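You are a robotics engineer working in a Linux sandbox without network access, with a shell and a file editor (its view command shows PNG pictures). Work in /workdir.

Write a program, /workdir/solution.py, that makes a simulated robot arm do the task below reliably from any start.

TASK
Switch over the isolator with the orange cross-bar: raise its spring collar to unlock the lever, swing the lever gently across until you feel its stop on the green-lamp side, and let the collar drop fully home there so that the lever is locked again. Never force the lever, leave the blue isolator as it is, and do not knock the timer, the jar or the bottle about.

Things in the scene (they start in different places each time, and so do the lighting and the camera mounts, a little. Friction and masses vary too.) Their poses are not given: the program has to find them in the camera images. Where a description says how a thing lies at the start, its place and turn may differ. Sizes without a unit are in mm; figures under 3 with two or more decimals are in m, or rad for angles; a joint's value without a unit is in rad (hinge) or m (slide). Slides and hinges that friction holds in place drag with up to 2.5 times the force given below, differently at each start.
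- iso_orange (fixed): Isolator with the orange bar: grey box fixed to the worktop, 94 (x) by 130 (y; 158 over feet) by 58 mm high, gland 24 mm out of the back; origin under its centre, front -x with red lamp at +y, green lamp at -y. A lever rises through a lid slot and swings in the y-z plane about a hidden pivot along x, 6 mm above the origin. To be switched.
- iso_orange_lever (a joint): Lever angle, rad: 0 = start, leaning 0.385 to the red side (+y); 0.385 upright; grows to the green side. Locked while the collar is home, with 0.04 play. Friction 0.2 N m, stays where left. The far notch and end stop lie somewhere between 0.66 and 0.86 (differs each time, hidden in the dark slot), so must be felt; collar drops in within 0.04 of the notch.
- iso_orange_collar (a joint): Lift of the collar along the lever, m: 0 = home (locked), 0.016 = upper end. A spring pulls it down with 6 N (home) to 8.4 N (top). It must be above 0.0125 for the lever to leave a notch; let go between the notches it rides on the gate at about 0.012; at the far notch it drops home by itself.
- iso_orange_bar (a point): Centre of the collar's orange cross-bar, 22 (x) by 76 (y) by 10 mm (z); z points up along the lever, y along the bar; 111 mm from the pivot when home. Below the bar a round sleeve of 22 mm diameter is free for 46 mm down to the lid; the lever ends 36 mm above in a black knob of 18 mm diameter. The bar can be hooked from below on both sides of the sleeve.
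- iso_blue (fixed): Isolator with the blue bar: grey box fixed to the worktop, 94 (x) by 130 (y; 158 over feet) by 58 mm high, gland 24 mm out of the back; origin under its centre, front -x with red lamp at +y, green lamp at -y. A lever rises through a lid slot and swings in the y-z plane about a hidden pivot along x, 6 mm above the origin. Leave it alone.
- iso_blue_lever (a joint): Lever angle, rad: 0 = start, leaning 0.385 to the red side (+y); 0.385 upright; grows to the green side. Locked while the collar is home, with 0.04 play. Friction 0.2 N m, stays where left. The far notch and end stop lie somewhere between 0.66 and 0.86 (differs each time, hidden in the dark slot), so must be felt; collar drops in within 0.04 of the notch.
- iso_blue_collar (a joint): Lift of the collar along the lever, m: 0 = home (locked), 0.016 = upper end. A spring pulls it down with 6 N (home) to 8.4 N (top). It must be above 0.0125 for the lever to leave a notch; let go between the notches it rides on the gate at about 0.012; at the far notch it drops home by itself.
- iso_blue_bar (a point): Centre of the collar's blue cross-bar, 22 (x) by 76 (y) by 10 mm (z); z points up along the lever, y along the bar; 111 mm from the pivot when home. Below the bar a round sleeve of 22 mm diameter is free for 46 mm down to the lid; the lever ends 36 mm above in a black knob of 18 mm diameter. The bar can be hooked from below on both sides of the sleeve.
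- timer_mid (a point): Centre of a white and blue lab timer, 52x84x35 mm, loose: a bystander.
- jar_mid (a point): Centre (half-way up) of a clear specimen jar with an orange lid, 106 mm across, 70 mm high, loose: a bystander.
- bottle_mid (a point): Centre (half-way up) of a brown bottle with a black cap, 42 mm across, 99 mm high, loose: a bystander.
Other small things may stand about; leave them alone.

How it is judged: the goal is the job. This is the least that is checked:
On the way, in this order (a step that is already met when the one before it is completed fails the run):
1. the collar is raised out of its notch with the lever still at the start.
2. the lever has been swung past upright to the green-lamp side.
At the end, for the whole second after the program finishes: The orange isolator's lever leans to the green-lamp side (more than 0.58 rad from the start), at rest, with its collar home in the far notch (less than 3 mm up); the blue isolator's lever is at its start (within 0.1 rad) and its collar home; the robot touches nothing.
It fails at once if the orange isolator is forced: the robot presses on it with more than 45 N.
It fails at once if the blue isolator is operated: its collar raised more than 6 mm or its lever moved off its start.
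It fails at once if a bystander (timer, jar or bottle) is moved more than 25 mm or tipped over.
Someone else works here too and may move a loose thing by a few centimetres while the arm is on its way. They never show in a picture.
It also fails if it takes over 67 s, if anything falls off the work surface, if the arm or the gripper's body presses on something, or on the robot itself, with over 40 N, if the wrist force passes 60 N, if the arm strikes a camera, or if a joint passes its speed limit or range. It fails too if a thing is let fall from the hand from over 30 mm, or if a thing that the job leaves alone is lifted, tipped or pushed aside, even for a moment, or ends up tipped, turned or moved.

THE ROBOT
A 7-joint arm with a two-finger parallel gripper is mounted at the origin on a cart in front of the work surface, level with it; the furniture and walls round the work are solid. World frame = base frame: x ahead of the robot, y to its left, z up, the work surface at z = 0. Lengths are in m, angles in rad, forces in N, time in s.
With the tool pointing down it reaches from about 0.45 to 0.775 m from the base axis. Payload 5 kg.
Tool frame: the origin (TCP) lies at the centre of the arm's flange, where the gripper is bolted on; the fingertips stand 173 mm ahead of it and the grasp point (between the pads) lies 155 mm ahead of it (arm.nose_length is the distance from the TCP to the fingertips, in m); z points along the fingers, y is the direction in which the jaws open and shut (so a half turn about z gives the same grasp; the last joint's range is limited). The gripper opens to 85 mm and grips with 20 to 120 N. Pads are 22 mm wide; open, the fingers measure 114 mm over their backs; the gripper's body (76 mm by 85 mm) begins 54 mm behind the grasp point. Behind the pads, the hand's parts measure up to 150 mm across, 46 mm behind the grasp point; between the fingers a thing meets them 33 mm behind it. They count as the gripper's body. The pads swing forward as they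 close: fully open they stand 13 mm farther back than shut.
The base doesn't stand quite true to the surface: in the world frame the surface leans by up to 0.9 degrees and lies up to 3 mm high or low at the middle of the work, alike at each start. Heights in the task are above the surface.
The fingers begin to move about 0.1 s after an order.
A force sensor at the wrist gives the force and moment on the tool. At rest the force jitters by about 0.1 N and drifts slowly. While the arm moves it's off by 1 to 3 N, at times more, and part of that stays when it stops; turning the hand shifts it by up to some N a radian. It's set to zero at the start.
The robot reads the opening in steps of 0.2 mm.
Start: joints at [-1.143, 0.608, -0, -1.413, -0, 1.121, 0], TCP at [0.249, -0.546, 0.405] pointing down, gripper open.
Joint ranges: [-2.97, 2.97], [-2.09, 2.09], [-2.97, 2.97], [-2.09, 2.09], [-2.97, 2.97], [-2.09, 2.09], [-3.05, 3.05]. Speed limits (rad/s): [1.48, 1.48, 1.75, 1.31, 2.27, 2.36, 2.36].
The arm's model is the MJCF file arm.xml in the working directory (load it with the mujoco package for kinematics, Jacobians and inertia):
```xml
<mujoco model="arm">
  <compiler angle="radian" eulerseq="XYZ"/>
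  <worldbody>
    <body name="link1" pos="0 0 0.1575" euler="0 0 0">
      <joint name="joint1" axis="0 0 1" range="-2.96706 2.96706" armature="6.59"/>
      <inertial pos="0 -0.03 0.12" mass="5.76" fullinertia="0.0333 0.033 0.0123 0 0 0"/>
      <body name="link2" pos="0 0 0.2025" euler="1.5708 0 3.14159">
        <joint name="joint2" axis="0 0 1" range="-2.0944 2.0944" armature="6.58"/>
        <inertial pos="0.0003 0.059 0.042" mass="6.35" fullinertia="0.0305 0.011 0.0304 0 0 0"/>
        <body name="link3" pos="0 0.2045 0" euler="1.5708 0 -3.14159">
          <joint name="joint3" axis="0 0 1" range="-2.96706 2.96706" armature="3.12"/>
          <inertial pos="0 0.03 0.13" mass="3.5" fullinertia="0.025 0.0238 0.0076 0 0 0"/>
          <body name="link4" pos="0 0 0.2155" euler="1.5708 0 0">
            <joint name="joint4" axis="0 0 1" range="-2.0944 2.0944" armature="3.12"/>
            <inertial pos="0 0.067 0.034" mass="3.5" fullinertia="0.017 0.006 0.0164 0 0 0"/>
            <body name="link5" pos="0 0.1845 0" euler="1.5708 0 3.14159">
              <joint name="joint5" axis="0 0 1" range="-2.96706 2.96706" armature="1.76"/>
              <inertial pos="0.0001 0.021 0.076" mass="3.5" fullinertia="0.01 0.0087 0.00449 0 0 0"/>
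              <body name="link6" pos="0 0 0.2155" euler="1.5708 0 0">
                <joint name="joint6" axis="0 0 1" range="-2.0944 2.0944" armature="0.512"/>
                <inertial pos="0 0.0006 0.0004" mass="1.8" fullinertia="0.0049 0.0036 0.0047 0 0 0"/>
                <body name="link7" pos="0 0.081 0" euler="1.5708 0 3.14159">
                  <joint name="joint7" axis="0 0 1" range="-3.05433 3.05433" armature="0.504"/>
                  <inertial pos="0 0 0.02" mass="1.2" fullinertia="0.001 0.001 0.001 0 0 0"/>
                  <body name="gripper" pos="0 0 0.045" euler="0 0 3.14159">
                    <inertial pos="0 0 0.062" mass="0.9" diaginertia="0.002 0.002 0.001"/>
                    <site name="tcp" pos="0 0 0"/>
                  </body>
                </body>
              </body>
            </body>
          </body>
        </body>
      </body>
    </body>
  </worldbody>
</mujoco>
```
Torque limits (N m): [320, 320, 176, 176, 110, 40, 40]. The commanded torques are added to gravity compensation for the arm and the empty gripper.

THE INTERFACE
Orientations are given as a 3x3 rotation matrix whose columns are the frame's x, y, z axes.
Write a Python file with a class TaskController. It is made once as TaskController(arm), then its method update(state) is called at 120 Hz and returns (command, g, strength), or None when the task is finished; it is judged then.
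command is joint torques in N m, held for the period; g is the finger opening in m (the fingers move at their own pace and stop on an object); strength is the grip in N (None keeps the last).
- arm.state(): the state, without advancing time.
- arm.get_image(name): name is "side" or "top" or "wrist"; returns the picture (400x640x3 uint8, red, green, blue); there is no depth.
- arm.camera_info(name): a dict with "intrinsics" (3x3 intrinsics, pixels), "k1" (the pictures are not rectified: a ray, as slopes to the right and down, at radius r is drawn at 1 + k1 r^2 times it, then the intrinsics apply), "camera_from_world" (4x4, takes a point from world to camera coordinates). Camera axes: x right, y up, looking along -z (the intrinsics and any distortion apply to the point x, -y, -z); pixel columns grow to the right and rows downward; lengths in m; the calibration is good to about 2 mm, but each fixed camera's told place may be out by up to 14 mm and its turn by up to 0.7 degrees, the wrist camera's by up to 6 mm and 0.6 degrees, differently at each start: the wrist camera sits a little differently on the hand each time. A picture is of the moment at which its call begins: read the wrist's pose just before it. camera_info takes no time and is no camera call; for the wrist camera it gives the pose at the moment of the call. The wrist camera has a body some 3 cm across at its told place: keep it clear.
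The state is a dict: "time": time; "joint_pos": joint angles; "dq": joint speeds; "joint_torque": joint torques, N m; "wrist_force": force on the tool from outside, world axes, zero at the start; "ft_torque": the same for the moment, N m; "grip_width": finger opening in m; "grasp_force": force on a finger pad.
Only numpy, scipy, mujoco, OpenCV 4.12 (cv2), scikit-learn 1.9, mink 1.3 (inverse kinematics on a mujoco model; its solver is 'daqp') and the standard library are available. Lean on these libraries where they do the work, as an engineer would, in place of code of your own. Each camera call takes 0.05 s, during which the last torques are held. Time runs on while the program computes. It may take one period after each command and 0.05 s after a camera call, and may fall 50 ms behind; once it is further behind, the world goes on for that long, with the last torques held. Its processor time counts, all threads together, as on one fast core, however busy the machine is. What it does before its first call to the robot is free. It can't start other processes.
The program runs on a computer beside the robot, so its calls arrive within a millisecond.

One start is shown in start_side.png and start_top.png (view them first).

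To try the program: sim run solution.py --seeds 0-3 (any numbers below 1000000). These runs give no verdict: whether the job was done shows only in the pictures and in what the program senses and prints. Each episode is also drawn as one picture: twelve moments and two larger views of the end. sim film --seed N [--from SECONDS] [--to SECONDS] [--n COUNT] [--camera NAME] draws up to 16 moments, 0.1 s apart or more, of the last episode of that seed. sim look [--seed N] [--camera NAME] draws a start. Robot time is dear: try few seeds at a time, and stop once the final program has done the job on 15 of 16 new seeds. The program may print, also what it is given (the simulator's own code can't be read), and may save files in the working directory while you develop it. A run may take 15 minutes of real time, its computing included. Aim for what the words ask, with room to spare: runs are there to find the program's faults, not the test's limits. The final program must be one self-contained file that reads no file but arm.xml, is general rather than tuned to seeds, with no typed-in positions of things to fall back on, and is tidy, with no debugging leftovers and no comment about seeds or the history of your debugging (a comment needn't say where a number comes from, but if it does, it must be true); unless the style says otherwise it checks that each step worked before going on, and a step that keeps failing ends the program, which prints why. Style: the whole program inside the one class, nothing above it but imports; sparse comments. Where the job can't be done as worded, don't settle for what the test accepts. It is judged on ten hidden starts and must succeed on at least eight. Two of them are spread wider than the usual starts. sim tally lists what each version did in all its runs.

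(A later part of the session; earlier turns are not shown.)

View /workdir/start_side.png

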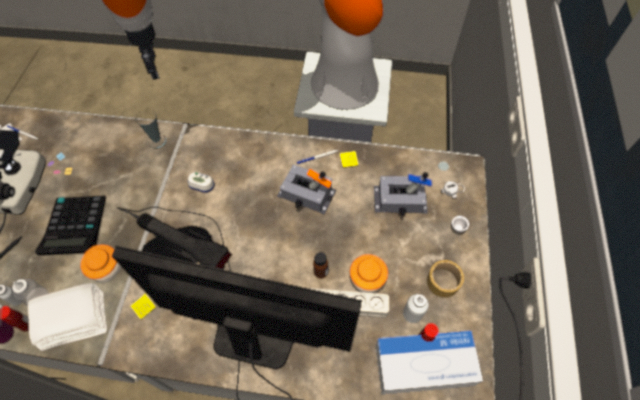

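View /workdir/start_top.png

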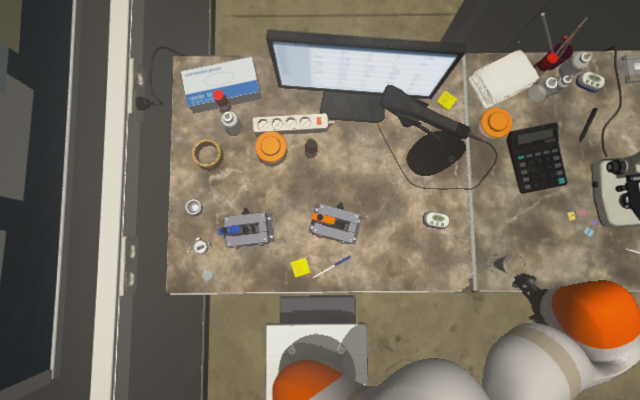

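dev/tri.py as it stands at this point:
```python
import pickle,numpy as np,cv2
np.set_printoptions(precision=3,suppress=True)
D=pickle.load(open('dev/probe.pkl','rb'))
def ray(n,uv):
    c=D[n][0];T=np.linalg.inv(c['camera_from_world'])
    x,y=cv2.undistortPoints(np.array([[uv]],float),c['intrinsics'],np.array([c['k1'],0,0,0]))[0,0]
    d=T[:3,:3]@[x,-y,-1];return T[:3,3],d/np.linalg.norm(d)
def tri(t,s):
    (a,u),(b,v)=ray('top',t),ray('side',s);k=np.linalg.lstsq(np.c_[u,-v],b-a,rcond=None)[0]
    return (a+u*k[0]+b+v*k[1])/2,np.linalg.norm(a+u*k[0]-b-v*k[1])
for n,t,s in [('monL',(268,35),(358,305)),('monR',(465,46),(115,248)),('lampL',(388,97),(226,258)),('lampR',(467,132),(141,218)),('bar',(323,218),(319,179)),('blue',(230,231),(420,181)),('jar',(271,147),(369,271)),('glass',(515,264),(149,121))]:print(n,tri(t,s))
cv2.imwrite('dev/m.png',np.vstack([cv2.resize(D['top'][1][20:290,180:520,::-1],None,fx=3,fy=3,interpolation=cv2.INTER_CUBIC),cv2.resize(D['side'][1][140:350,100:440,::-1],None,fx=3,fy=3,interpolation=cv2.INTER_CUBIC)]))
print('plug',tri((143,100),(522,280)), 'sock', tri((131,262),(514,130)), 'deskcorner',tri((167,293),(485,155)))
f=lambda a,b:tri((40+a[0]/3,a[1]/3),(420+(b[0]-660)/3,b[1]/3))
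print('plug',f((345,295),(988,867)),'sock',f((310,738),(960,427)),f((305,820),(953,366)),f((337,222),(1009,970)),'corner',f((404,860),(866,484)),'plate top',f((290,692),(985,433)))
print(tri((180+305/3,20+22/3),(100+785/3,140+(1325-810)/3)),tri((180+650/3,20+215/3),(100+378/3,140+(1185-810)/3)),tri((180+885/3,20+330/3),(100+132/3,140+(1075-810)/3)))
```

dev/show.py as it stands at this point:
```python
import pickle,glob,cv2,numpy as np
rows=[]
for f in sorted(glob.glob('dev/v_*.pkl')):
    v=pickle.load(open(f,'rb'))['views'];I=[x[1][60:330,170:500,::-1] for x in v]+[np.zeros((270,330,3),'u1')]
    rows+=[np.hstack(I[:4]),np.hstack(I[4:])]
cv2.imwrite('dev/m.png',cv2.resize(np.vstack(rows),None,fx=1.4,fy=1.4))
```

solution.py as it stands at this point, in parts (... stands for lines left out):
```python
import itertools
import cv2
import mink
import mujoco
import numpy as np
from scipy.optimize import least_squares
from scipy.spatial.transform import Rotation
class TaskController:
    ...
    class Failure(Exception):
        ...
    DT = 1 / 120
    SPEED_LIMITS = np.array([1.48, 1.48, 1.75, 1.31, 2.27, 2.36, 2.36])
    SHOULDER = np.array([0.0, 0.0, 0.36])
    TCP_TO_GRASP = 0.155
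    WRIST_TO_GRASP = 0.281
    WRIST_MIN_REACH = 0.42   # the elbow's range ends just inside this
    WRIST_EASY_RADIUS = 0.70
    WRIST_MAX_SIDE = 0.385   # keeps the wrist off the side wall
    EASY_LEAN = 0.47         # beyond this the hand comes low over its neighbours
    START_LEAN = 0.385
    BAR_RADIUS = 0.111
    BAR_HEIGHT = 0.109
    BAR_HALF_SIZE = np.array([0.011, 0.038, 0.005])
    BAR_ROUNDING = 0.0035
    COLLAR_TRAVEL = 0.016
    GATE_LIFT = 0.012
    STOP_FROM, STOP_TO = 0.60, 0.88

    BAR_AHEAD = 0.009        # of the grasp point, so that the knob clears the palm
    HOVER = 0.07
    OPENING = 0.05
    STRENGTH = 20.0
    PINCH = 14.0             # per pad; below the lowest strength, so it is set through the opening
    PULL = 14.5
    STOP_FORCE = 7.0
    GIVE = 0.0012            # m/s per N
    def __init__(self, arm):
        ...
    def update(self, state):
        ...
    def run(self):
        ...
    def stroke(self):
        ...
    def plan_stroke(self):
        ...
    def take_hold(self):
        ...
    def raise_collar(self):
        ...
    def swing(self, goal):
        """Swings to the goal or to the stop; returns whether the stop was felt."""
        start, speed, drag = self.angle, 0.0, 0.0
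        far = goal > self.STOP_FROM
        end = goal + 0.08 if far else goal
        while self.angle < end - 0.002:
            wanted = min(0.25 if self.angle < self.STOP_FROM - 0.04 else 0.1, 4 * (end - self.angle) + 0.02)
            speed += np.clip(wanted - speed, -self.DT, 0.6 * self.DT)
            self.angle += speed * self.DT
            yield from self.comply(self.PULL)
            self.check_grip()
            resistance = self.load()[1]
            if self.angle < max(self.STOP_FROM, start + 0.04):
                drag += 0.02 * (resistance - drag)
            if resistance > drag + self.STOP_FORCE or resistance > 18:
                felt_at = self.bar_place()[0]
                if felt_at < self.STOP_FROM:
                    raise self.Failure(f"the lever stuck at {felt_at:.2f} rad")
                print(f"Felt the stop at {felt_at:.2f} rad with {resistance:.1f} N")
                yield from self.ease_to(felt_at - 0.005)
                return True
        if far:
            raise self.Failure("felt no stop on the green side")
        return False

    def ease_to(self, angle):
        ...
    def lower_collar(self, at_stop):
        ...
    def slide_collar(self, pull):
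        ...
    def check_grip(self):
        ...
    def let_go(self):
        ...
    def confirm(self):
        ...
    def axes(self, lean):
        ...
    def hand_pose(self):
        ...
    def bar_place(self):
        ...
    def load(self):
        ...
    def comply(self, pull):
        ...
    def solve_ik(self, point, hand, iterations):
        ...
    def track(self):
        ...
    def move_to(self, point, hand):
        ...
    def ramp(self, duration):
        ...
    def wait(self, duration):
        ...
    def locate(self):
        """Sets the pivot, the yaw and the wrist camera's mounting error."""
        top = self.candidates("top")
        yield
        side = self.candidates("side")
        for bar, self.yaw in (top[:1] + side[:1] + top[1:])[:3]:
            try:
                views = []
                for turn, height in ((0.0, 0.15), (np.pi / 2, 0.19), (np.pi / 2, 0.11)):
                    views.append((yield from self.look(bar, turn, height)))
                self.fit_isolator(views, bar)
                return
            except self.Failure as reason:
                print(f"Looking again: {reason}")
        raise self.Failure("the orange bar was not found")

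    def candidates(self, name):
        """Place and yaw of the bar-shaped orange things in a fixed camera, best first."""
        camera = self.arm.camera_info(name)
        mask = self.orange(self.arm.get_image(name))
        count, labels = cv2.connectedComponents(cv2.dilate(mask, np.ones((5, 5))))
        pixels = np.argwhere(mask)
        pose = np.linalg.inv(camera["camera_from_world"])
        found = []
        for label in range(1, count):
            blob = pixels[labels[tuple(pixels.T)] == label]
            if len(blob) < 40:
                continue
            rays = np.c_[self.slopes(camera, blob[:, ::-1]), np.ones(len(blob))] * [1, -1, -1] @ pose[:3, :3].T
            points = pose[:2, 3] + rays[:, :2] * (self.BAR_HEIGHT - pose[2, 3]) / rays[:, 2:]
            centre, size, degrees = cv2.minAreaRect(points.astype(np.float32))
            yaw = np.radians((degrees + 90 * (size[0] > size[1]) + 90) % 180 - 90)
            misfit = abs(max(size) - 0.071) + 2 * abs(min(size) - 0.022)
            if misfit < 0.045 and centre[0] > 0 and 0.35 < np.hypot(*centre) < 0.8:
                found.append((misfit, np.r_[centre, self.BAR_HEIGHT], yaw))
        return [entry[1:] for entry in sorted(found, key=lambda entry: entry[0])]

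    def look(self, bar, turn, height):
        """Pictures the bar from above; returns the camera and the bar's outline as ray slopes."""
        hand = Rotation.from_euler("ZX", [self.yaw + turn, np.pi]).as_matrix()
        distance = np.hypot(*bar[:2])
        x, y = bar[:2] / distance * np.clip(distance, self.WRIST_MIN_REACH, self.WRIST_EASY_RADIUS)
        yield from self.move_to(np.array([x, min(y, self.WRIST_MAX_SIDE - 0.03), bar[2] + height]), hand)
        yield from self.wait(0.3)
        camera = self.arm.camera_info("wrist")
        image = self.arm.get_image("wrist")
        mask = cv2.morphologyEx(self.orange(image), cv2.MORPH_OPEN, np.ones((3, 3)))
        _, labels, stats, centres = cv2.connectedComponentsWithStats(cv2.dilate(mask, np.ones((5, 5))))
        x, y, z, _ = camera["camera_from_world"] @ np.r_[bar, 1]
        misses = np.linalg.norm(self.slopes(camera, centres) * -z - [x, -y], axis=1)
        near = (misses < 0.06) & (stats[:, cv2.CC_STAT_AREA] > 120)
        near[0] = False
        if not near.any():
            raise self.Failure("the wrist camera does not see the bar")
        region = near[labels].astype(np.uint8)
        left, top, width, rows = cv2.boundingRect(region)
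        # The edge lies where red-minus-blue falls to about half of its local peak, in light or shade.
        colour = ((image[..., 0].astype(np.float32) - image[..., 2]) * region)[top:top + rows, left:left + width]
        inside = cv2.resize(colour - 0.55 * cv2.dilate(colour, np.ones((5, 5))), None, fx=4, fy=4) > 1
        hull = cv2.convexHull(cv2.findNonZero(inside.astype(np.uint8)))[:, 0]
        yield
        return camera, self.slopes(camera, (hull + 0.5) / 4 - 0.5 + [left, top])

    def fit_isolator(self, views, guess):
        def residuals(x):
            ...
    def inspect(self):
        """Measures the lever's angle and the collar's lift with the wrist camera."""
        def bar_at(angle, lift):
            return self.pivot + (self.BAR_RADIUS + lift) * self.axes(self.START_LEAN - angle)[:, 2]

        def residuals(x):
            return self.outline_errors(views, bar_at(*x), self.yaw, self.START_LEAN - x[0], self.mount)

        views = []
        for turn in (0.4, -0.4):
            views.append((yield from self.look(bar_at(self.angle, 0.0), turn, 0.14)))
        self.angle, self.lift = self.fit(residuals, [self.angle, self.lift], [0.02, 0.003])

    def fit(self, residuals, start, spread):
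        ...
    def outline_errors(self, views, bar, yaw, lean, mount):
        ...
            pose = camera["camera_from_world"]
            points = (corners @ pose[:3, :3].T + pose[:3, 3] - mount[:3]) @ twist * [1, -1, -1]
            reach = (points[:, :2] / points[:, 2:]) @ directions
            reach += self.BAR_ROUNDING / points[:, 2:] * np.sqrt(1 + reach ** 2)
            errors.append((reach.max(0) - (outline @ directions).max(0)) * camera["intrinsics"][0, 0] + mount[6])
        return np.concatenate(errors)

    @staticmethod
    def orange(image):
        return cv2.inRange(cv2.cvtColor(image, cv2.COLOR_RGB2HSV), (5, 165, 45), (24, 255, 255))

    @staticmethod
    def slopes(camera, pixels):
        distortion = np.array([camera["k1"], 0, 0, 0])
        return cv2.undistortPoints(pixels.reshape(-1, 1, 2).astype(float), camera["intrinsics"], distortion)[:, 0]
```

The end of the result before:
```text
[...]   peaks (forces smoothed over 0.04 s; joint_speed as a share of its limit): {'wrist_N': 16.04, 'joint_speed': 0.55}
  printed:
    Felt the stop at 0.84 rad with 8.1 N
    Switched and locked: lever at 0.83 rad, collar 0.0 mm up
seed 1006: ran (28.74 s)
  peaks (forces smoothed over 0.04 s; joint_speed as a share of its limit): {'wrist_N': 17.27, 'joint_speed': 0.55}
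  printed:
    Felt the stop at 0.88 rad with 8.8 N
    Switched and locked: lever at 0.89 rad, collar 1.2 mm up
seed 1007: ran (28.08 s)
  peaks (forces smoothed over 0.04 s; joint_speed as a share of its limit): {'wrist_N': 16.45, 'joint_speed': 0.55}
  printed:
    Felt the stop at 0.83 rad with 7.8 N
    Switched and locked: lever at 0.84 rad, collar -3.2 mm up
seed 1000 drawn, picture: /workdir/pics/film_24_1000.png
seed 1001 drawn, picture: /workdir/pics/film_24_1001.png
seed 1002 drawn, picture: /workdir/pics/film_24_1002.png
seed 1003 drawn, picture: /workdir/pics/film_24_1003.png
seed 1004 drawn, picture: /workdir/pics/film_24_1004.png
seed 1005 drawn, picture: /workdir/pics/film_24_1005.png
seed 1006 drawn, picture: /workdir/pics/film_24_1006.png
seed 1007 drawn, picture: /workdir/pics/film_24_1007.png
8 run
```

```bash
cd /workdir; sed -i 's/STOP_FROM, STOP_TO = 0.60, 0.88/STOP_FROM, STOP_TO = 0.60, 0.91/; s/end = goal + 0.08 if far/end = goal + 0.1 if far/; s/ease_to(felt_at - 0.005)/ease_to(felt_at - 0.015)/' solution.py; python dev/kin.py | tail -n 13; sim run solution.py --seeds 2000-2007 | grep -v drawn
```

```text
Counter({1: 178, 2: 164, 3: 10, "the lever is out of the arm's reach": 1})
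limit (np.float64(0.027), ([0.45, 0.25], 0.509, -0.37))
wall wrist (np.float64(0.011), ([0.45, 0.3], 0.54, -0.0))
wall cam (np.float64(0.021), ([0.44, 0.3], 0.535, -0.07))
cam z (np.float64(0.204), ([0.38, 0.21], 0.43, -0.26))
tip z (np.float64(0.093), ([0.61, 0.26], 0.664, -0.8))
q3 (np.float64(-0.0), ([0.47, -0.01], 0.474, -0.59))
scanner wrist (np.float64(0.041), ([0.61, -0.04], 0.607, 0.48))
scanner tcp (np.float64(0.014), ([0.65, -0.2], 0.678, 0.53))
scanner cam (np.float64(0.08), ([0.61, -0.23], 0.654, -0.75))
scanner hand (np.float64(-0.004), ([0.65, -0.2], 0.678, 0.53))
slant (np.float64(-0.7), ([0.38, 0.21], 0.43, -0.26))
lean (np.float64(-0.5), ([0.63, 0.05], 0.627, -0.44))
seed 2000: ran (14.94 s)
  peaks (forces smoothed over 0.04 s; joint_speed as a share of its limit): {'wrist_N': 1.45, 'joint_speed': 0.55}
  printed:
    Looking again: the orange shape is not the bar (1.6 px off)
    Looking again: the orange shape is not the bar (3.2 px off)
    Gave up: the orange bar was not found
seed 2001: ran (37.18 s)
  peaks (forces smoothed over 0.04 s; joint_speed as a share of its limit): {'wrist_N': 16.21, 'joint_speed': 0.55}
  printed:
    Felt the stop at 0.70 rad with 7.9 N
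    Switched and locked: lever at 0.68 rad, collar -1.6 mm up
seed 2002: ran (28.99 s)
  peaks (forces smoothed over 0.04 s; joint_speed as a share of its limit): {'wrist_N': 17.61, 'joint_speed': 0.55}
  printed:
    Felt the stop at 0.83 rad with 8.0 N
    Switched and locked: lever at 0.81 rad, collar 0.3 mm up
seed 2003: ran (28.87 s)
  peaks (forces smoothed over 0.04 s; joint_speed as a share of its limit): {'wrist_N': 15.47, 'joint_speed': 0.55}
  printed:
    Felt the stop at 0.72 rad with 7.9 N
    Switched and locked: lever at 0.71 rad, collar 1.0 mm up
seed 2004: ran (28.47 s)
  peaks (forces smoothed over 0.04 s; joint_speed as a share of its limit): {'wrist_N': 17.61, 'joint_speed': 0.55}
  printed:
    Felt the stop at 0.72 rad with 10.0 N
    Switched and locked: lever at 0.71 rad, collar -0.0 mm up
seed 2005: ran (28.2 s)
  peaks (forces smoothed over 0.04 s; joint_speed as a share of its limit): {'wrist_N': 17.42, 'joint_speed': 0.55}
  printed:
    Felt the stop at 0.76 rad with 7.9 N
    Switched and locked: lever at 0.74 rad, collar 1.2 mm up
seed 2006: ran (29.82 s)
  peaks (forces smoothed over 0.04 s; joint_speed as a share of its limit): {'wrist_N': 15.76, 'joint_speed': 0.55}
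  printed:
    Felt the stop at 0.84 rad with 8.0 N
    Switched and locked: lever at 0.80 rad, collar 0.0 mm up
seed 2007: ran (28.87 s)
  peaks (forces smoothed over 0.04 s; joint_speed as a share of its limit): {'wrist_N': 16.26, 'joint_speed': 0.55}
  printed:
    Felt the stop at 0.82 rad with 6.4 N
    Switched and locked: lever at 0.80 rad, collar 1.3 mm up
8 run
```

```bash
cd /workdir; cat solution.py > trial.py; cat >> trial.py <<'E'

import pickle
Base = TaskController
class TaskController(Base):
    def __init__(self, arm):
        outer=self; self.shots=[]
        class Spy:
            def state(s): return arm.state()
            def camera_info(s,n): return arm.camera_info(n)
            def get_image(s,n):
                c=arm.camera_info(n); im=arm.get_image(n); outer.shots.append((n,c,im)); return im
        Base.__init__(self,Spy())
    def fit_isolator(self, views, guess):
        pickle.dump((self.shots,views,guess,self.yaw),open('dev/s2000.pkl','wb')); raise SystemExit
E
sim run trial.py --seeds 2000 | head -3; python -c "
import pickle,cv2,numpy as np
from solution import TaskController as T
S,V,g,y=pickle.load(open('dev/s2000.pkl','rb'));print(g,y)
cv2.imwrite('dev/m.png',np.vstack([np.hstack([im[...,::-1],cv2.cvtColor(T.orange(im),8),cv2.cvtColor(cv2.cvtColor(im,cv2.COLOR_RGB2HSV)[...,1],8)]) for n,c,im in S if n!='side']))"
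```

View /workdir/dev/m.png

```text
seed 2000: stopped at 6.68 s: the program stopped with an error, or used up its computing time (6.68 s)
  peaks (forces smoothed over 0.04 s; joint_speed as a share of its limit): {'wrist_N': 1.45, 'joint_speed': 0.55}
seed 2000 drawn, picture: /workdir/pics/film_33_2000.png
[ 0.52946311 -0.09632012  0.109     ] 0.02790396523990216
```

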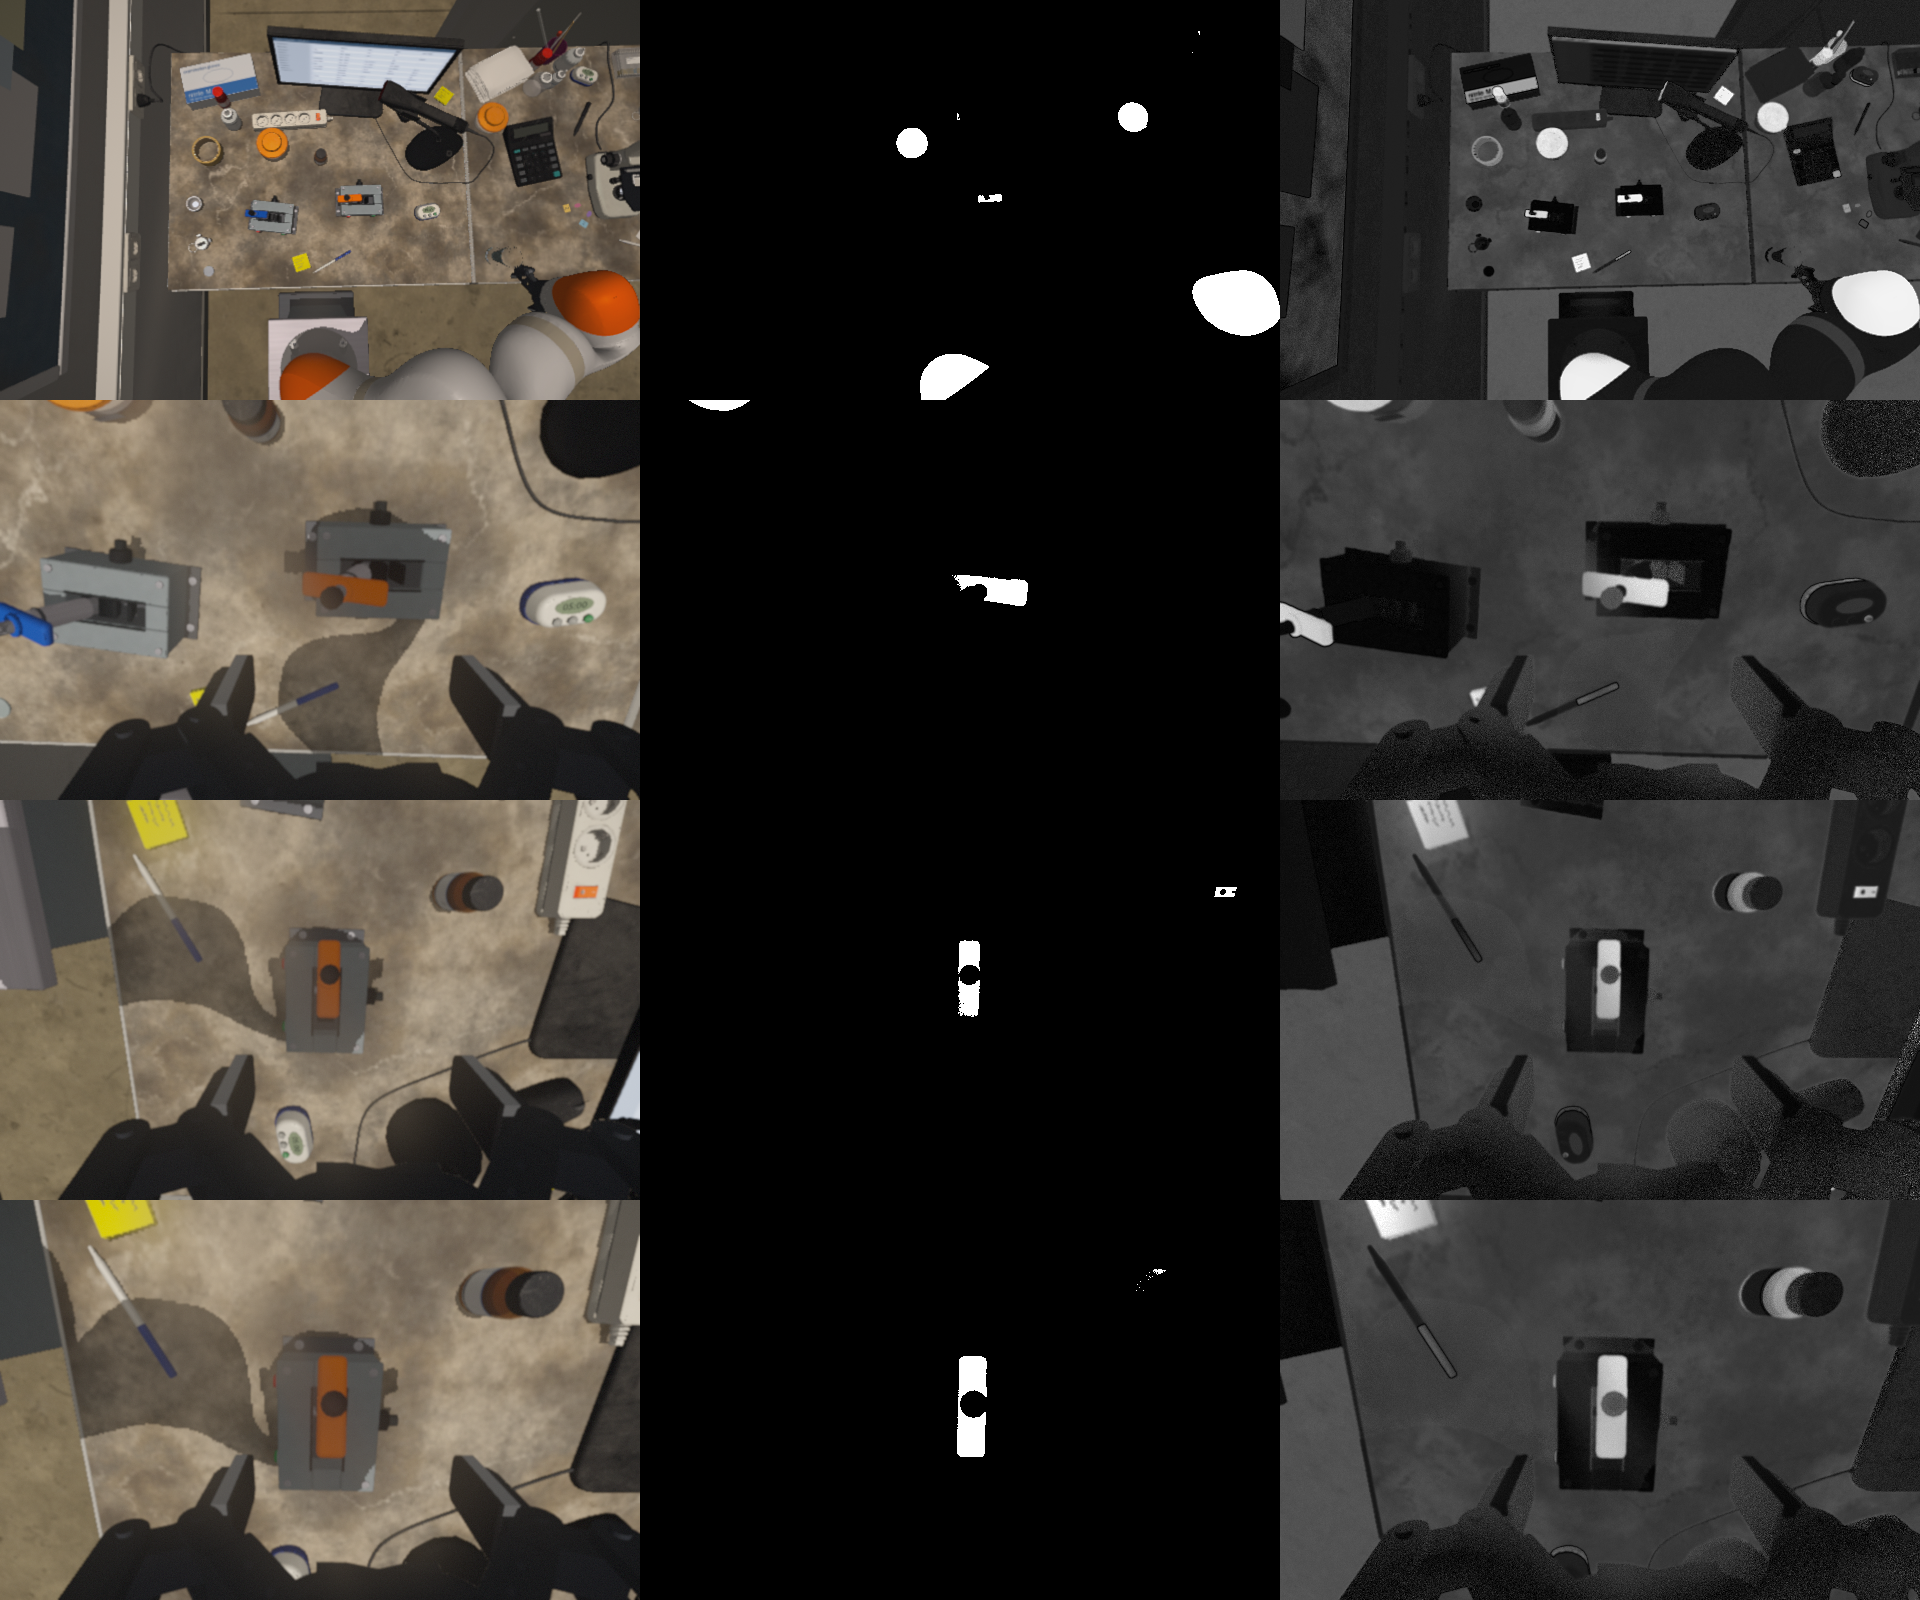

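```bash
cd /workdir; python - <<'E'
s=open('solution.py').read()
def rep(a,b):
    global s
    assert s.count(a)==1,a
    s=s.replace(a,b)
def between(a,b,new):
    global s
    i=s.index(a);j=s.index(b,i);s=s[:i]+new+s[j:]
between("        mask = self.orange(self.arm.get_image(name))","            rays = ",'''        pose = np.linalg.inv(camera["camera_from_world"])
        found = []
        for blob in self.blobs(self.arm.get_image(name)):
''')
rep("self.slopes(camera, blob[:, ::-1])","self.slopes(camera, blob)")
rep("    def look(self",'''    def blobs(self, image):
        """Pixels of the small orange patches, cut out at several saturations as glare pales them."""
        for saturation in (170, 140, 110):
            mask = self.orange(image, saturation)
            _, labels, stats, _ = cv2.connectedComponentsWithStats(cv2.dilate(mask, np.ones((5, 5))))
            for label, (left, top, width, rows, area) in enumerate(stats):
                if 120 < area < 900:
                    box = np.s_[top:top + rows, left:left + width]
                    yield np.argwhere((labels[box] == label) & (mask[box] > 0))[:, ::-1] + [left, top]

    def look(self''')
between("        image = self.arm.get_image(\"wrist\")","    def fit_isolator",'''        return camera, self.outline(camera, self.arm.get_image("wrist"), bar)

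    def outline(self, camera, image, bar):
        """Convex outline, as ray slopes, of the orange shape near the expected place."""
        x, y, z, _ = camera["camera_from_world"] @ np.r_[bar, 1]
        centre = (camera["intrinsics"] @ [x / -z, y / z, 1])[:2]
        scale = camera["intrinsics"][0, 0] / -z
        left, top = np.maximum(centre - 0.085 * scale, 0).astype(int)
        right, bottom = np.maximum(centre + 0.085 * scale, 0).astype(int)
        patch = image[top:bottom, left:right]
        if patch.size == 0:
            raise self.Failure("the bar is outside the wrist camera's view")
        # Glare lays a pale veil over the picture; the darkest values show how thick it is.
        veil = np.percentile(patch.min(axis=2), 2).astype(np.uint8)
        patch = np.maximum(patch, veil) - veil
        mask = cv2.morphologyEx(self.orange(patch, 160), cv2.MORPH_OPEN, np.ones((3, 3)))
        _, labels, stats, centres = cv2.connectedComponentsWithStats(cv2.dilate(mask, np.ones((5, 5))))
        near = np.linalg.norm(centres + [left, top] - centre, axis=1) < 0.06 * scale
        near &= stats[:, cv2.CC_STAT_AREA] > 120
        near[0] = False
        if not near.any():
            raise self.Failure("the wrist camera does not see the bar")
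        # The edge lies where red-minus-blue falls to about half of its local peak, in light or shade.
        colour = (patch[..., 0].astype(np.float32) - patch[..., 2]) * near[labels]
        inside = cv2.resize(colour - 0.55 * cv2.dilate(colour, np.ones((5, 5))), None, fx=4, fy=4) > 1
        hull = cv2.convexHull(cv2.findNonZero(inside.astype(np.uint8)))[:, 0]
        return self.slopes(camera, (hull + 0.5) / 4 - 0.5 + [left, top])

''')
between("    def orange(image)","    @staticmethod\n    def slopes",'''    def orange(image, saturation):
        mask = cv2.inRange(cv2.cvtColor(image, cv2.COLOR_RGB2HSV), (5, saturation, 0), (24, 255, 255))
        return mask * (image[..., 0].astype(np.int16) - image[..., 2] > 50)

''')
rep('''        """Pictures the bar from above; returns the camera and the bar's outline as ray slopes."""''','''        """Pictures the bar from above; returns the camera and the bar's outline."""''')
rep("""                self.fit_isolator(views, bar)
""","""                yield
                self.fit_isolator(views, bar)
""")
rep("""        self.angle, self.lift = self.fit(""","""        yield
        self.angle, self.lift = self.fit(""")
rep("""        side = self.candidates("side")
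""","""        side = self.candidates("side")
        yield
""")
open('solution.py','w').write(s)
E
cat > dev/aug.py <<'E'
import sys;sys.path.insert(0,'.')
import pickle,cv2,numpy as np,glob,time
from solution import TaskController as T
np.set_printoptions(precision=1,suppress=True,linewidth=160)
D=pickle.load(open('dev/probe.pkl','rb'))
class A:
    def state(s):return {'joint_pos':np.zeros(7)}
    def camera_info(s,n):return D[n][0]
    def get_image(s,n):return s.im
a=A();c=T(a);rng=np.random.default_rng(0);yy,xx=np.mgrid[:400,:640]
def aug(im,g):
    v=g*np.exp(-((xx-rng.uniform(150,490))**2+(yy-rng.uniform(80,320))**2)/2/rng.uniform(90,250)**2)[...,None]*[1,.92,.82]
    w=rng.uniform(-.08,.08);x=im*rng.uniform(.65,1.15)*[1+w,1,1-w]
    return np.clip(x+v*(1-x/255)+rng.normal(0,2,im.shape),0,255).astype('u1')
sets=[]
S,V,g,y=pickle.load(open('dev/s2000.pkl','rb'));sets.append(([(k,im) for n,k,im in S if n=='wrist'],g,y,(0,20)))
for f in glob.glob('dev/v_*.pkl'):
    P=pickle.load(open(f,'rb'));sets.append(([P['views'][i][:2] for i in(2,6,5)],*P['guess'],(0,40,70,90)))
fit=c.fit
def spy(f,s,sp):
    x=fit(f,s,sp);c.mis=np.abs(f(x)).mean();return x
c.fit=spy
for views,g,y,G in sets:
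    c.yaw=y;t=time.time();o=[(k,c.outline(k,im,g)) for k,im in views];t=time.time()-t;c.fit_isolator(o,g);p0=c.pivot;print('base',p0*1e3,c.mis,t/3)
    for gl in G:
        out=[]
        for i in range(15):
            try:c.yaw=y;c.fit_isolator([(k,c.outline(k,aug(im,gl),g)) for k,im in views],g);out.append(np.r_[abs(c.pivot-p0)*1e3,c.mis])
            except T.Failure as e:pass
        print(gl,len(out),np.max(out,0))
for gl in(0,50,80):
  bad=[]
  for k in range(1,47):
    n='side' if k<7 else 'top';a.im=im=cv2.imread(f'pics/look_{k}.png')[...,::-1].copy();t=time.time();r=c.candidates(n);t=time.time()-t
    if gl==0 and max(np.linalg.norm(q[0]-r[0][0]) for q in r)>.02:print(k,[q[0]*1e3 for q in r])
    a.im=aug(im,gl);q=c.candidates(n)
    if not q or np.linalg.norm(q[0][0]-r[0][0])>.015:bad.append(k)
  print(gl,bad,t)
E
python dev/aug.py
```

```text
base [ 525.3 -144.6    5.6] 0.18563737053037907 0.013275225957234701
0 15 [1.2 2.4 0.8 0.8]
20 14 [0.5 1.  1.3 0.5]
base [545.6 292.    2.7] 0.2846768823149364 0.014465808868408203
0 15 [0.1 0.1 0.2 0.3]
40 15 [0.1 0.1 0.1 0.3]
70 15 [0.1 0.1 0.2 0.3]
90 15 [0.1 0.2 0.3 0.3]
base [ 458.1 -247.6    5.7] 0.2985872304599013 0.013741811116536459
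0 15 [0.  0.2 0.2 0.3]
40 15 [0.2 0.7 0.3 0.3]
70 15 [0.1 0.8 0.2 0.3]
90 15 [0.2 0.4 0.5 0.4]
1 [array([442.1,   5. , 109. ]), array([440.2,   6.3, 109. ]), array([386.,  81., 109.])]
2 [array([727.6, 302.1, 109. ]), array([497.1, 166.4, 109. ]), array([497.1, 166.4, 109. ]), array([496.4, 167. , 109. ])]
3 [array([451.6, 116.7, 109. ]), array([451.6, 116.7, 109. ]), array([733.2, 297.1, 109. ]), array([451.6, 117.1, 109. ])]
5 [array([491.8, 233.4, 109. ]), array([490.5, 232.6, 109. ]), array([489.8, 233.7, 109. ]), array([692.2, -80.9, 109. ])]
6 [array([574.5, 239.8, 109. ]), array([573.9, 239.2, 109. ]), array([573.8, 240.2, 109. ]), array([734.2, 297.5, 109. ])]
8 [array([485.2,  21.9, 109. ]), array([484.5,  22.2, 109. ]), array([484.8,  22.3, 109. ]), array([354.8,  66.3, 109. ])]
16 [array([ 557.7, -148.4,  109. ]), array([682.4, 302. , 109. ]), array([ 557.8, -148.4,  109. ]), array([ 558. , -149.7,  109. ])]
25 [array([ 505.9, -169.9,  109. ]), array([ 505.9, -169.9,  109. ]), array([ 505.8, -169.7,  109. ]), array([671.6, 308.5, 109. ])]
29 [array([ 465.9, -126.9,  109. ]), array([ 465.9, -125.4,  109. ]), array([ 465.9, -125.4,  109. ]), array([673. , 313.9, 109. ])]
36 [array([424.6, 245.3, 109. ]), array([424.4, 245.3, 109. ]), array([424.4, 245.3, 109. ]), array([662.9, 328.1, 109. ])]
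38 [array([ 513.8, -101.9,  109. ]), array([ 514. , -101.8,  109. ]), array([ 514.1, -102.2,  109. ]), array([670.7, 346.6, 109. ])]
43 [array([462. , 245.6, 109. ]), array([674.9, 301.1, 109. ]), array([462. , 245.4, 109. ]), array([462.1, 245.1, 109. ])]
0 [2] 0.010577201843261719
50 [2, 46] 0.01283574104309082
80 [2, 5] 0.015161514282226562
```

```bash
cd /workdir; python - <<'E'
s=open('solution.py').read()
def rep(a,b):
    global s
    assert s.count(a)==1,a
    s=s.replace(a,b)
rep("image[..., 2] > 50","image[..., 2] > 42")
rep("        for blob in self.blobs(self.arm.get_image(name)):\n","        image = self.arm.get_image(name)\n        for blob in self.blobs(image):\n")
rep("""                found.append((misfit, np.r_[centre, self.BAR_HEIGHT], yaw))
        return [entry[1:] for entry in sorted(found, key=lambda entry: entry[0])]
""","""                red, _, blue = np.median(image[blob[:, 1], blob[:, 0]], axis=0)
                found.append((misfit + 0.08 * blue / red, np.r_[centre, self.BAR_HEIGHT], yaw))
        distinct = []
        for _, bar, yaw in sorted(found, key=lambda entry: entry[0]):
            if all(np.linalg.norm(bar - other) > 0.04 for other, _ in distinct):
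                distinct.append((bar, yaw))
        return distinct
""")
rep("in a fixed camera, best first","in a fixed camera, best and most vivid first")
open('solution.py','w').write(s)
E
python dev/aug.py
```

```text
base [ 525.3 -144.6    5.5] 0.18807606456474513 0.01245586077372233
0 15 [0.5 2.4 0.8 0.5]
20 15 [0.5 1.4 1.9 0.5]
base [545.6 292.    2.7] 0.2846768823149364 0.008195002873738607
0 15 [0.1 0.1 0.2 0.3]
40 15 [0.1 0.1 0.1 0.3]
70 15 [0.1 0.1 0.2 0.3]
90 15 [0.1 0.2 0.3 0.3]
base [ 458.1 -247.6    5.7] 0.2985872304599013 0.010031302769978842
0 15 [0.  0.2 0.2 0.3]
40 15 [0.2 0.7 0.3 0.3]
70 15 [0.2 0.8 0.2 0.4]
90 15 [0.3 0.4 0.5 0.4]
1 [array([442.1,   5. , 109. ]), array([386.,  81., 109.])]
2 [array([497.1, 166.4, 109. ]), array([729.9, 300.9, 109. ])]
3 [array([451.6, 116.7, 109. ]), array([688. ,  -6.9, 109. ]), array([736.5, 295.3, 109. ])]
5 [array([491.6, 233.5, 109. ]), array([692.7, -80.7, 109. ])]
6 [array([574.5, 239.8, 109. ]), array([734.2, 297.5, 109. ])]
8 [array([485.2,  21.9, 109. ]), array([354.8,  66.3, 109. ])]
16 [array([ 557.7, -148.4,  109. ]), array([682.4, 302. , 109. ])]
25 [array([ 505.9, -170. ,  109. ]), array([671.6, 308.5, 109. ])]
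29 [array([ 465.9, -126.9,  109. ]), array([673. , 313.9, 109. ])]
36 [array([424.6, 245.3, 109. ]), array([662.9, 328.1, 109. ])]
38 [array([ 513.9, -102.8,  109. ]), array([670.7, 346.6, 109. ])]
43 [array([462. , 245.4, 109. ]), array([674.9, 301.1, 109. ])]
0 [] 0.006581306457519531
50 [] 0.00975656509399414
80 [] 0.014095544815063477
```

```bash
cd /workdir; sim run solution.py --seeds 2000,3000-3007 | grep -v drawn
```

```text
seed 2000: ran (27.36 s)
  peaks (forces smoothed over 0.04 s; joint_speed as a share of its limit): {'wrist_N': 15.83, 'joint_speed': 0.55}
  printed:
    Felt the stop at 0.72 rad with 8.5 N
    Switched and locked: lever at 0.70 rad, collar 0.4 mm up
seed 3000: ran (30.15 s)
  peaks (forces smoothed over 0.04 s; joint_speed as a share of its limit): {'wrist_N': 17.05, 'joint_speed': 0.56}
  printed:
    Felt the stop at 0.79 rad with 9.7 N
    Switched and locked: lever at 0.79 rad, collar 0.5 mm up
seed 3001: ran (29.49 s)
  peaks (forces smoothed over 0.04 s; joint_speed as a share of its limit): {'wrist_N': 17.97, 'joint_speed': 0.55}
  printed:
    Felt the stop at 0.90 rad with 10.5 N
    Switched and locked: lever at 0.89 rad, collar -2.1 mm up
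seed 3002: ran (39.28 s)
  peaks (forces smoothed over 0.04 s; joint_speed as a share of its limit): {'wrist_N': 16.69, 'joint_speed': 0.55}
  printed:
    Felt the stop at 0.85 rad with 8.2 N
    Switched and locked: lever at 0.82 rad, collar 1.0 mm up
seed 3003: ran (30.13 s)
  peaks (forces smoothed over 0.04 s; joint_speed as a share of its limit): {'wrist_N': 16.81, 'joint_speed': 0.55}
  printed:
    Felt the stop at 0.82 rad with 7.9 N
    Switched and locked: lever at 0.80 rad, collar -0.9 mm up
seed 3004: ran (27.89 s)
  peaks (forces smoothed over 0.04 s; joint_speed as a share of its limit): {'wrist_N': 16.63, 'joint_speed': 0.55}
  printed:
    Felt the stop at 0.78 rad with 8.8 N
    Switched and locked: lever at 0.77 rad, collar -0.4 mm up
seed 3005: ran (28.56 s)
  peaks (forces smoothed over 0.04 s; joint_speed as a share of its limit): {'wrist_N': 16.64, 'joint_speed': 0.55}
  printed:
    Felt the stop at 0.83 rad with 6.7 N
    Switched and locked: lever at 0.81 rad, collar -1.0 mm up
seed 3006: ran (28.87 s)
  peaks (forces smoothed over 0.04 s; joint_speed as a share of its limit): {'wrist_N': 17.73, 'joint_speed': 0.55}
  printed:
    Felt the stop at 0.83 rad with 8.3 N
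    Switched and locked: lever at 0.81 rad, collar 0.5 mm up
seed 3007: ran (28.48 s)
  peaks (forces smoothed over 0.04 s; joint_speed as a share of its limit): {'wrist_N': 16.91, 'joint_speed': 0.55}
  printed:
    Felt the stop at 0.79 rad with 7.6 N
    Switched and locked: lever at 0.77 rad, collar 1.1 mm up
9 run
```

```bash
cd /workdir; sim run solution.py --seeds 3008-3015 | grep -v drawn; sim tally solution.py; python -c "
import cv2,glob,numpy as np
I=[cv2.resize(cv2.imread(glob.glob(f'pics/film_*_{s}.png')[-1])[675:],(640,240),interpolation=cv2.INTER_AREA) for s in range(3000,3016)]+[np.zeros((240,640,3),'u1')]*2
cv2.imwrite('dev/m.png',np.vstack([np.hstack(I[i:i+3]) for i in range(0,18,3)]))"; awk 'length>120' solution.py; grep -n "print" solution.py
```

View /workdir/dev/m.png

```text
seed 3008: ran (30.11 s)
  peaks (forces smoothed over 0.04 s; joint_speed as a share of its limit): {'wrist_N': 15.55, 'joint_speed': 0.55}
  printed:
    Felt the stop at 0.82 rad with 8.4 N
    Switched and locked: lever at 0.81 rad, collar -2.5 mm up
seed 3009: ran (29.12 s)
  peaks (forces smoothed over 0.04 s; joint_speed as a share of its limit): {'wrist_N': 17.09, 'joint_speed': 0.55}
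  printed:
    Felt the stop at 0.73 rad with 9.1 N
    Switched and locked: lever at 0.72 rad, collar -0.8 mm up
seed 3010: ran (29.12 s)
  peaks (forces smoothed over 0.04 s; joint_speed as a share of its limit): {'wrist_N': 17.22, 'joint_speed': 0.55}
  printed:
    Felt the stop at 0.75 rad with 8.3 N
    Switched and locked: lever at 0.73 rad, collar -1.0 mm up
seed 3011: ran (27.8 s)
  peaks (forces smoothed over 0.04 s; joint_speed as a share of its limit): {'wrist_N': 16.2, 'joint_speed': 0.55}
  printed:
    Felt the stop at 0.77 rad with 9.1 N
    Switched and locked: lever at 0.76 rad, collar -1.8 mm up
seed 3012: ran (29.04 s)
  peaks (forces smoothed over 0.04 s; joint_speed as a share of its limit): {'wrist_N': 18.38, 'joint_speed': 0.55}
  printed:
    Felt the stop at 0.71 rad with 10.3 N
    Switched and locked: lever at 0.68 rad, collar -1.0 mm up
seed 3013: ran (29.52 s)
  peaks (forces smoothed over 0.04 s; joint_speed as a share of its limit): {'wrist_N': 16.18, 'joint_speed': 0.55}
  printed:
    Felt the stop at 0.88 rad with 9.5 N
    Switched and locked: lever at 0.88 rad, collar -1.1 mm up
seed 3014: ran (28.05 s)
  peaks (forces smoothed over 0.04 s; joint_speed as a share of its limit): {'wrist_N': 16.56, 'joint_speed': 0.55}
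  printed:
    Felt the stop at 0.78 rad with 7.0 N
    Switched and locked: lever at 0.75 rad, collar -0.8 mm up
seed 3015: ran (28.77 s)
  peaks (forces smoothed over 0.04 s; joint_speed as a share of its limit): {'wrist_N': 17.11, 'joint_speed': 0.55}
  printed:
    Felt the stop at 0.78 rad with 9.5 N
    Switched and locked: lever at 0.76 rad, collar -2.7 mm up
8 run
version 1, probe.py: 1 runs, on seeds 0; peak wrist force 0 N, highest fall 0 mm, largest shift of a thing to be left alone 0 mm
version 2, probe.py: 2 runs, on seeds 20,37; peak wrist force 0 N, highest fall 0 mm, largest shift of a thing to be left alone 0 mm
version 3, probe.py: 2 runs, on seeds 20,37; peak wrist force 2 N, highest fall 0 mm, largest shift of a thing to be left alone 0 mm
version 4, trial.py: 1 runs, on seeds 1; peak wrist force 17 N, highest fall 0 mm, largest shift of a thing to be left alone 0 mm
version 5, trial.py: 1 runs, on seeds 2; peak wrist force 26 N, highest fall 0 mm, largest shift of a thing to be left alone 0 mm
version 6, trial.py: 4 runs, on seeds 4,8,25,37; peak wrist force 0 N, highest fall 0 mm, largest shift of a thing to be left alone 0 mm
version 7, trial.py: 4 runs, on seeds 4,8,25,37; peak wrist force 17 N, highest fall 0 mm, largest shift of a thing to be left alone 0 mm
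version 8, trial.py: 1 runs, on seeds 15; peak wrist force 17 N, highest fall 0 mm, largest shift of a thing to be left alone 0 mm
version 9, solution.py: 8 runs, on seeds 1000-1007; peak wrist force 18 N, highest fall 0 mm, largest shift of a thing to be left alone 0 mm
version 10, solution.py: 8 runs, on seeds 2000-2007; peak wrist force 18 N, highest fall 0 mm, largest shift of a thing to be left alone 1 mm
version 11, trial.py: 1 runs, on seeds 2000; peak wrist force 1 N, highest fall 0 mm, largest shift of a thing to be left alone 0 mm
version 12, solution.py as it stands: 17 runs, on seeds 2000,3000-3015; peak wrist force 18 N, highest fall 0 mm, largest shift of a thing to be left alone 0 mm
80:            print(f"Gave up: {reason}")
101:                print(f"Trying again: {reason}")
194:                print(f"Felt the stop at {felt_at:.2f} rad with {resistance:.1f} N")
249:        print(f"Switched and locked: {report}")
341:                print(f"Looking again: {reason}")
```

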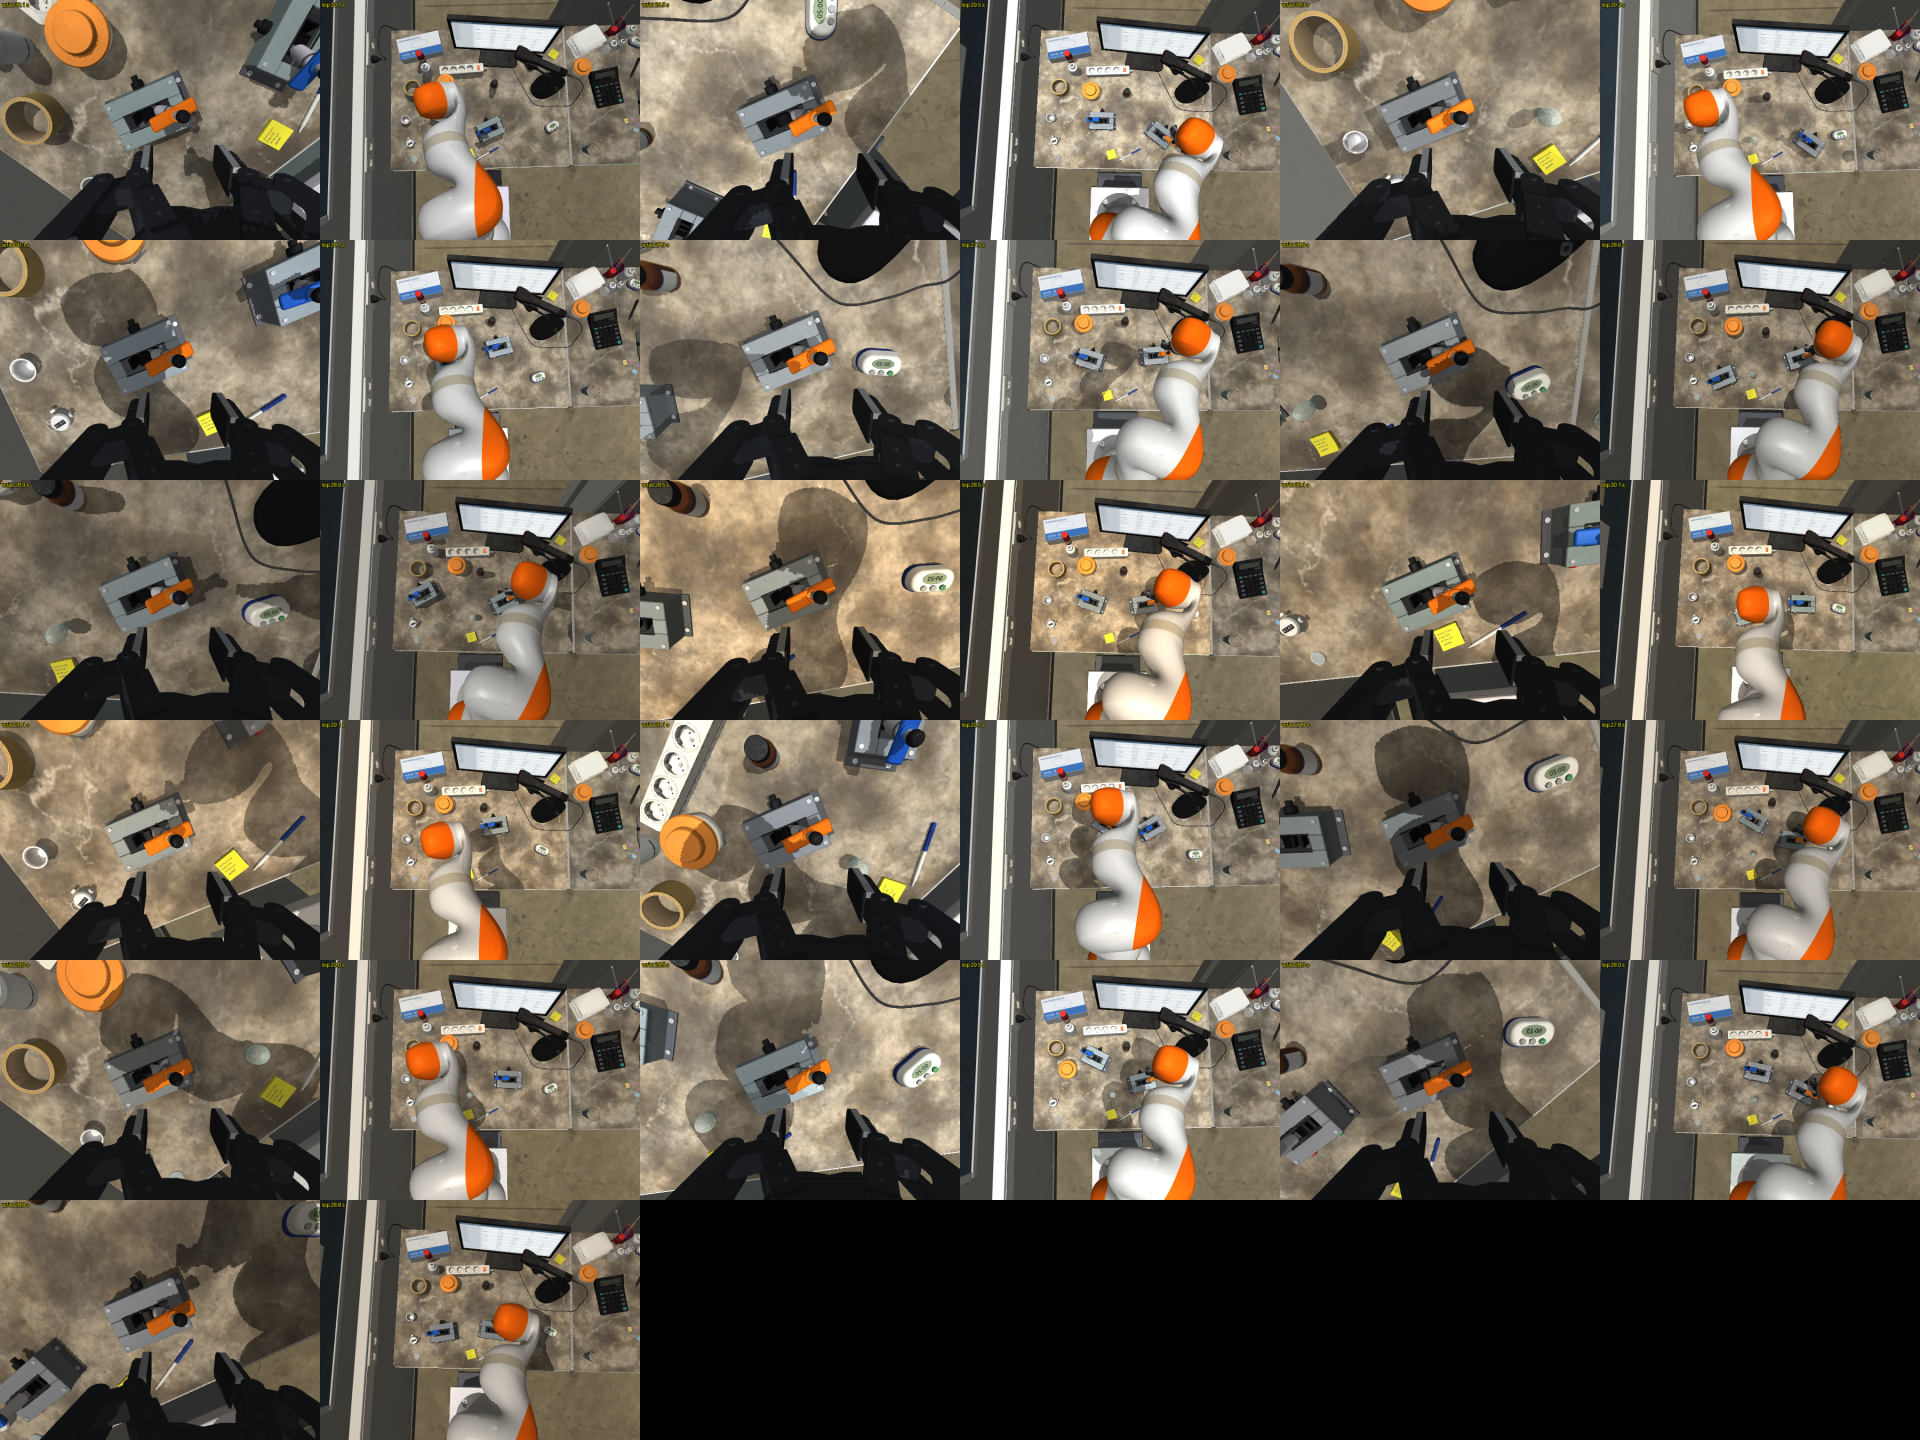

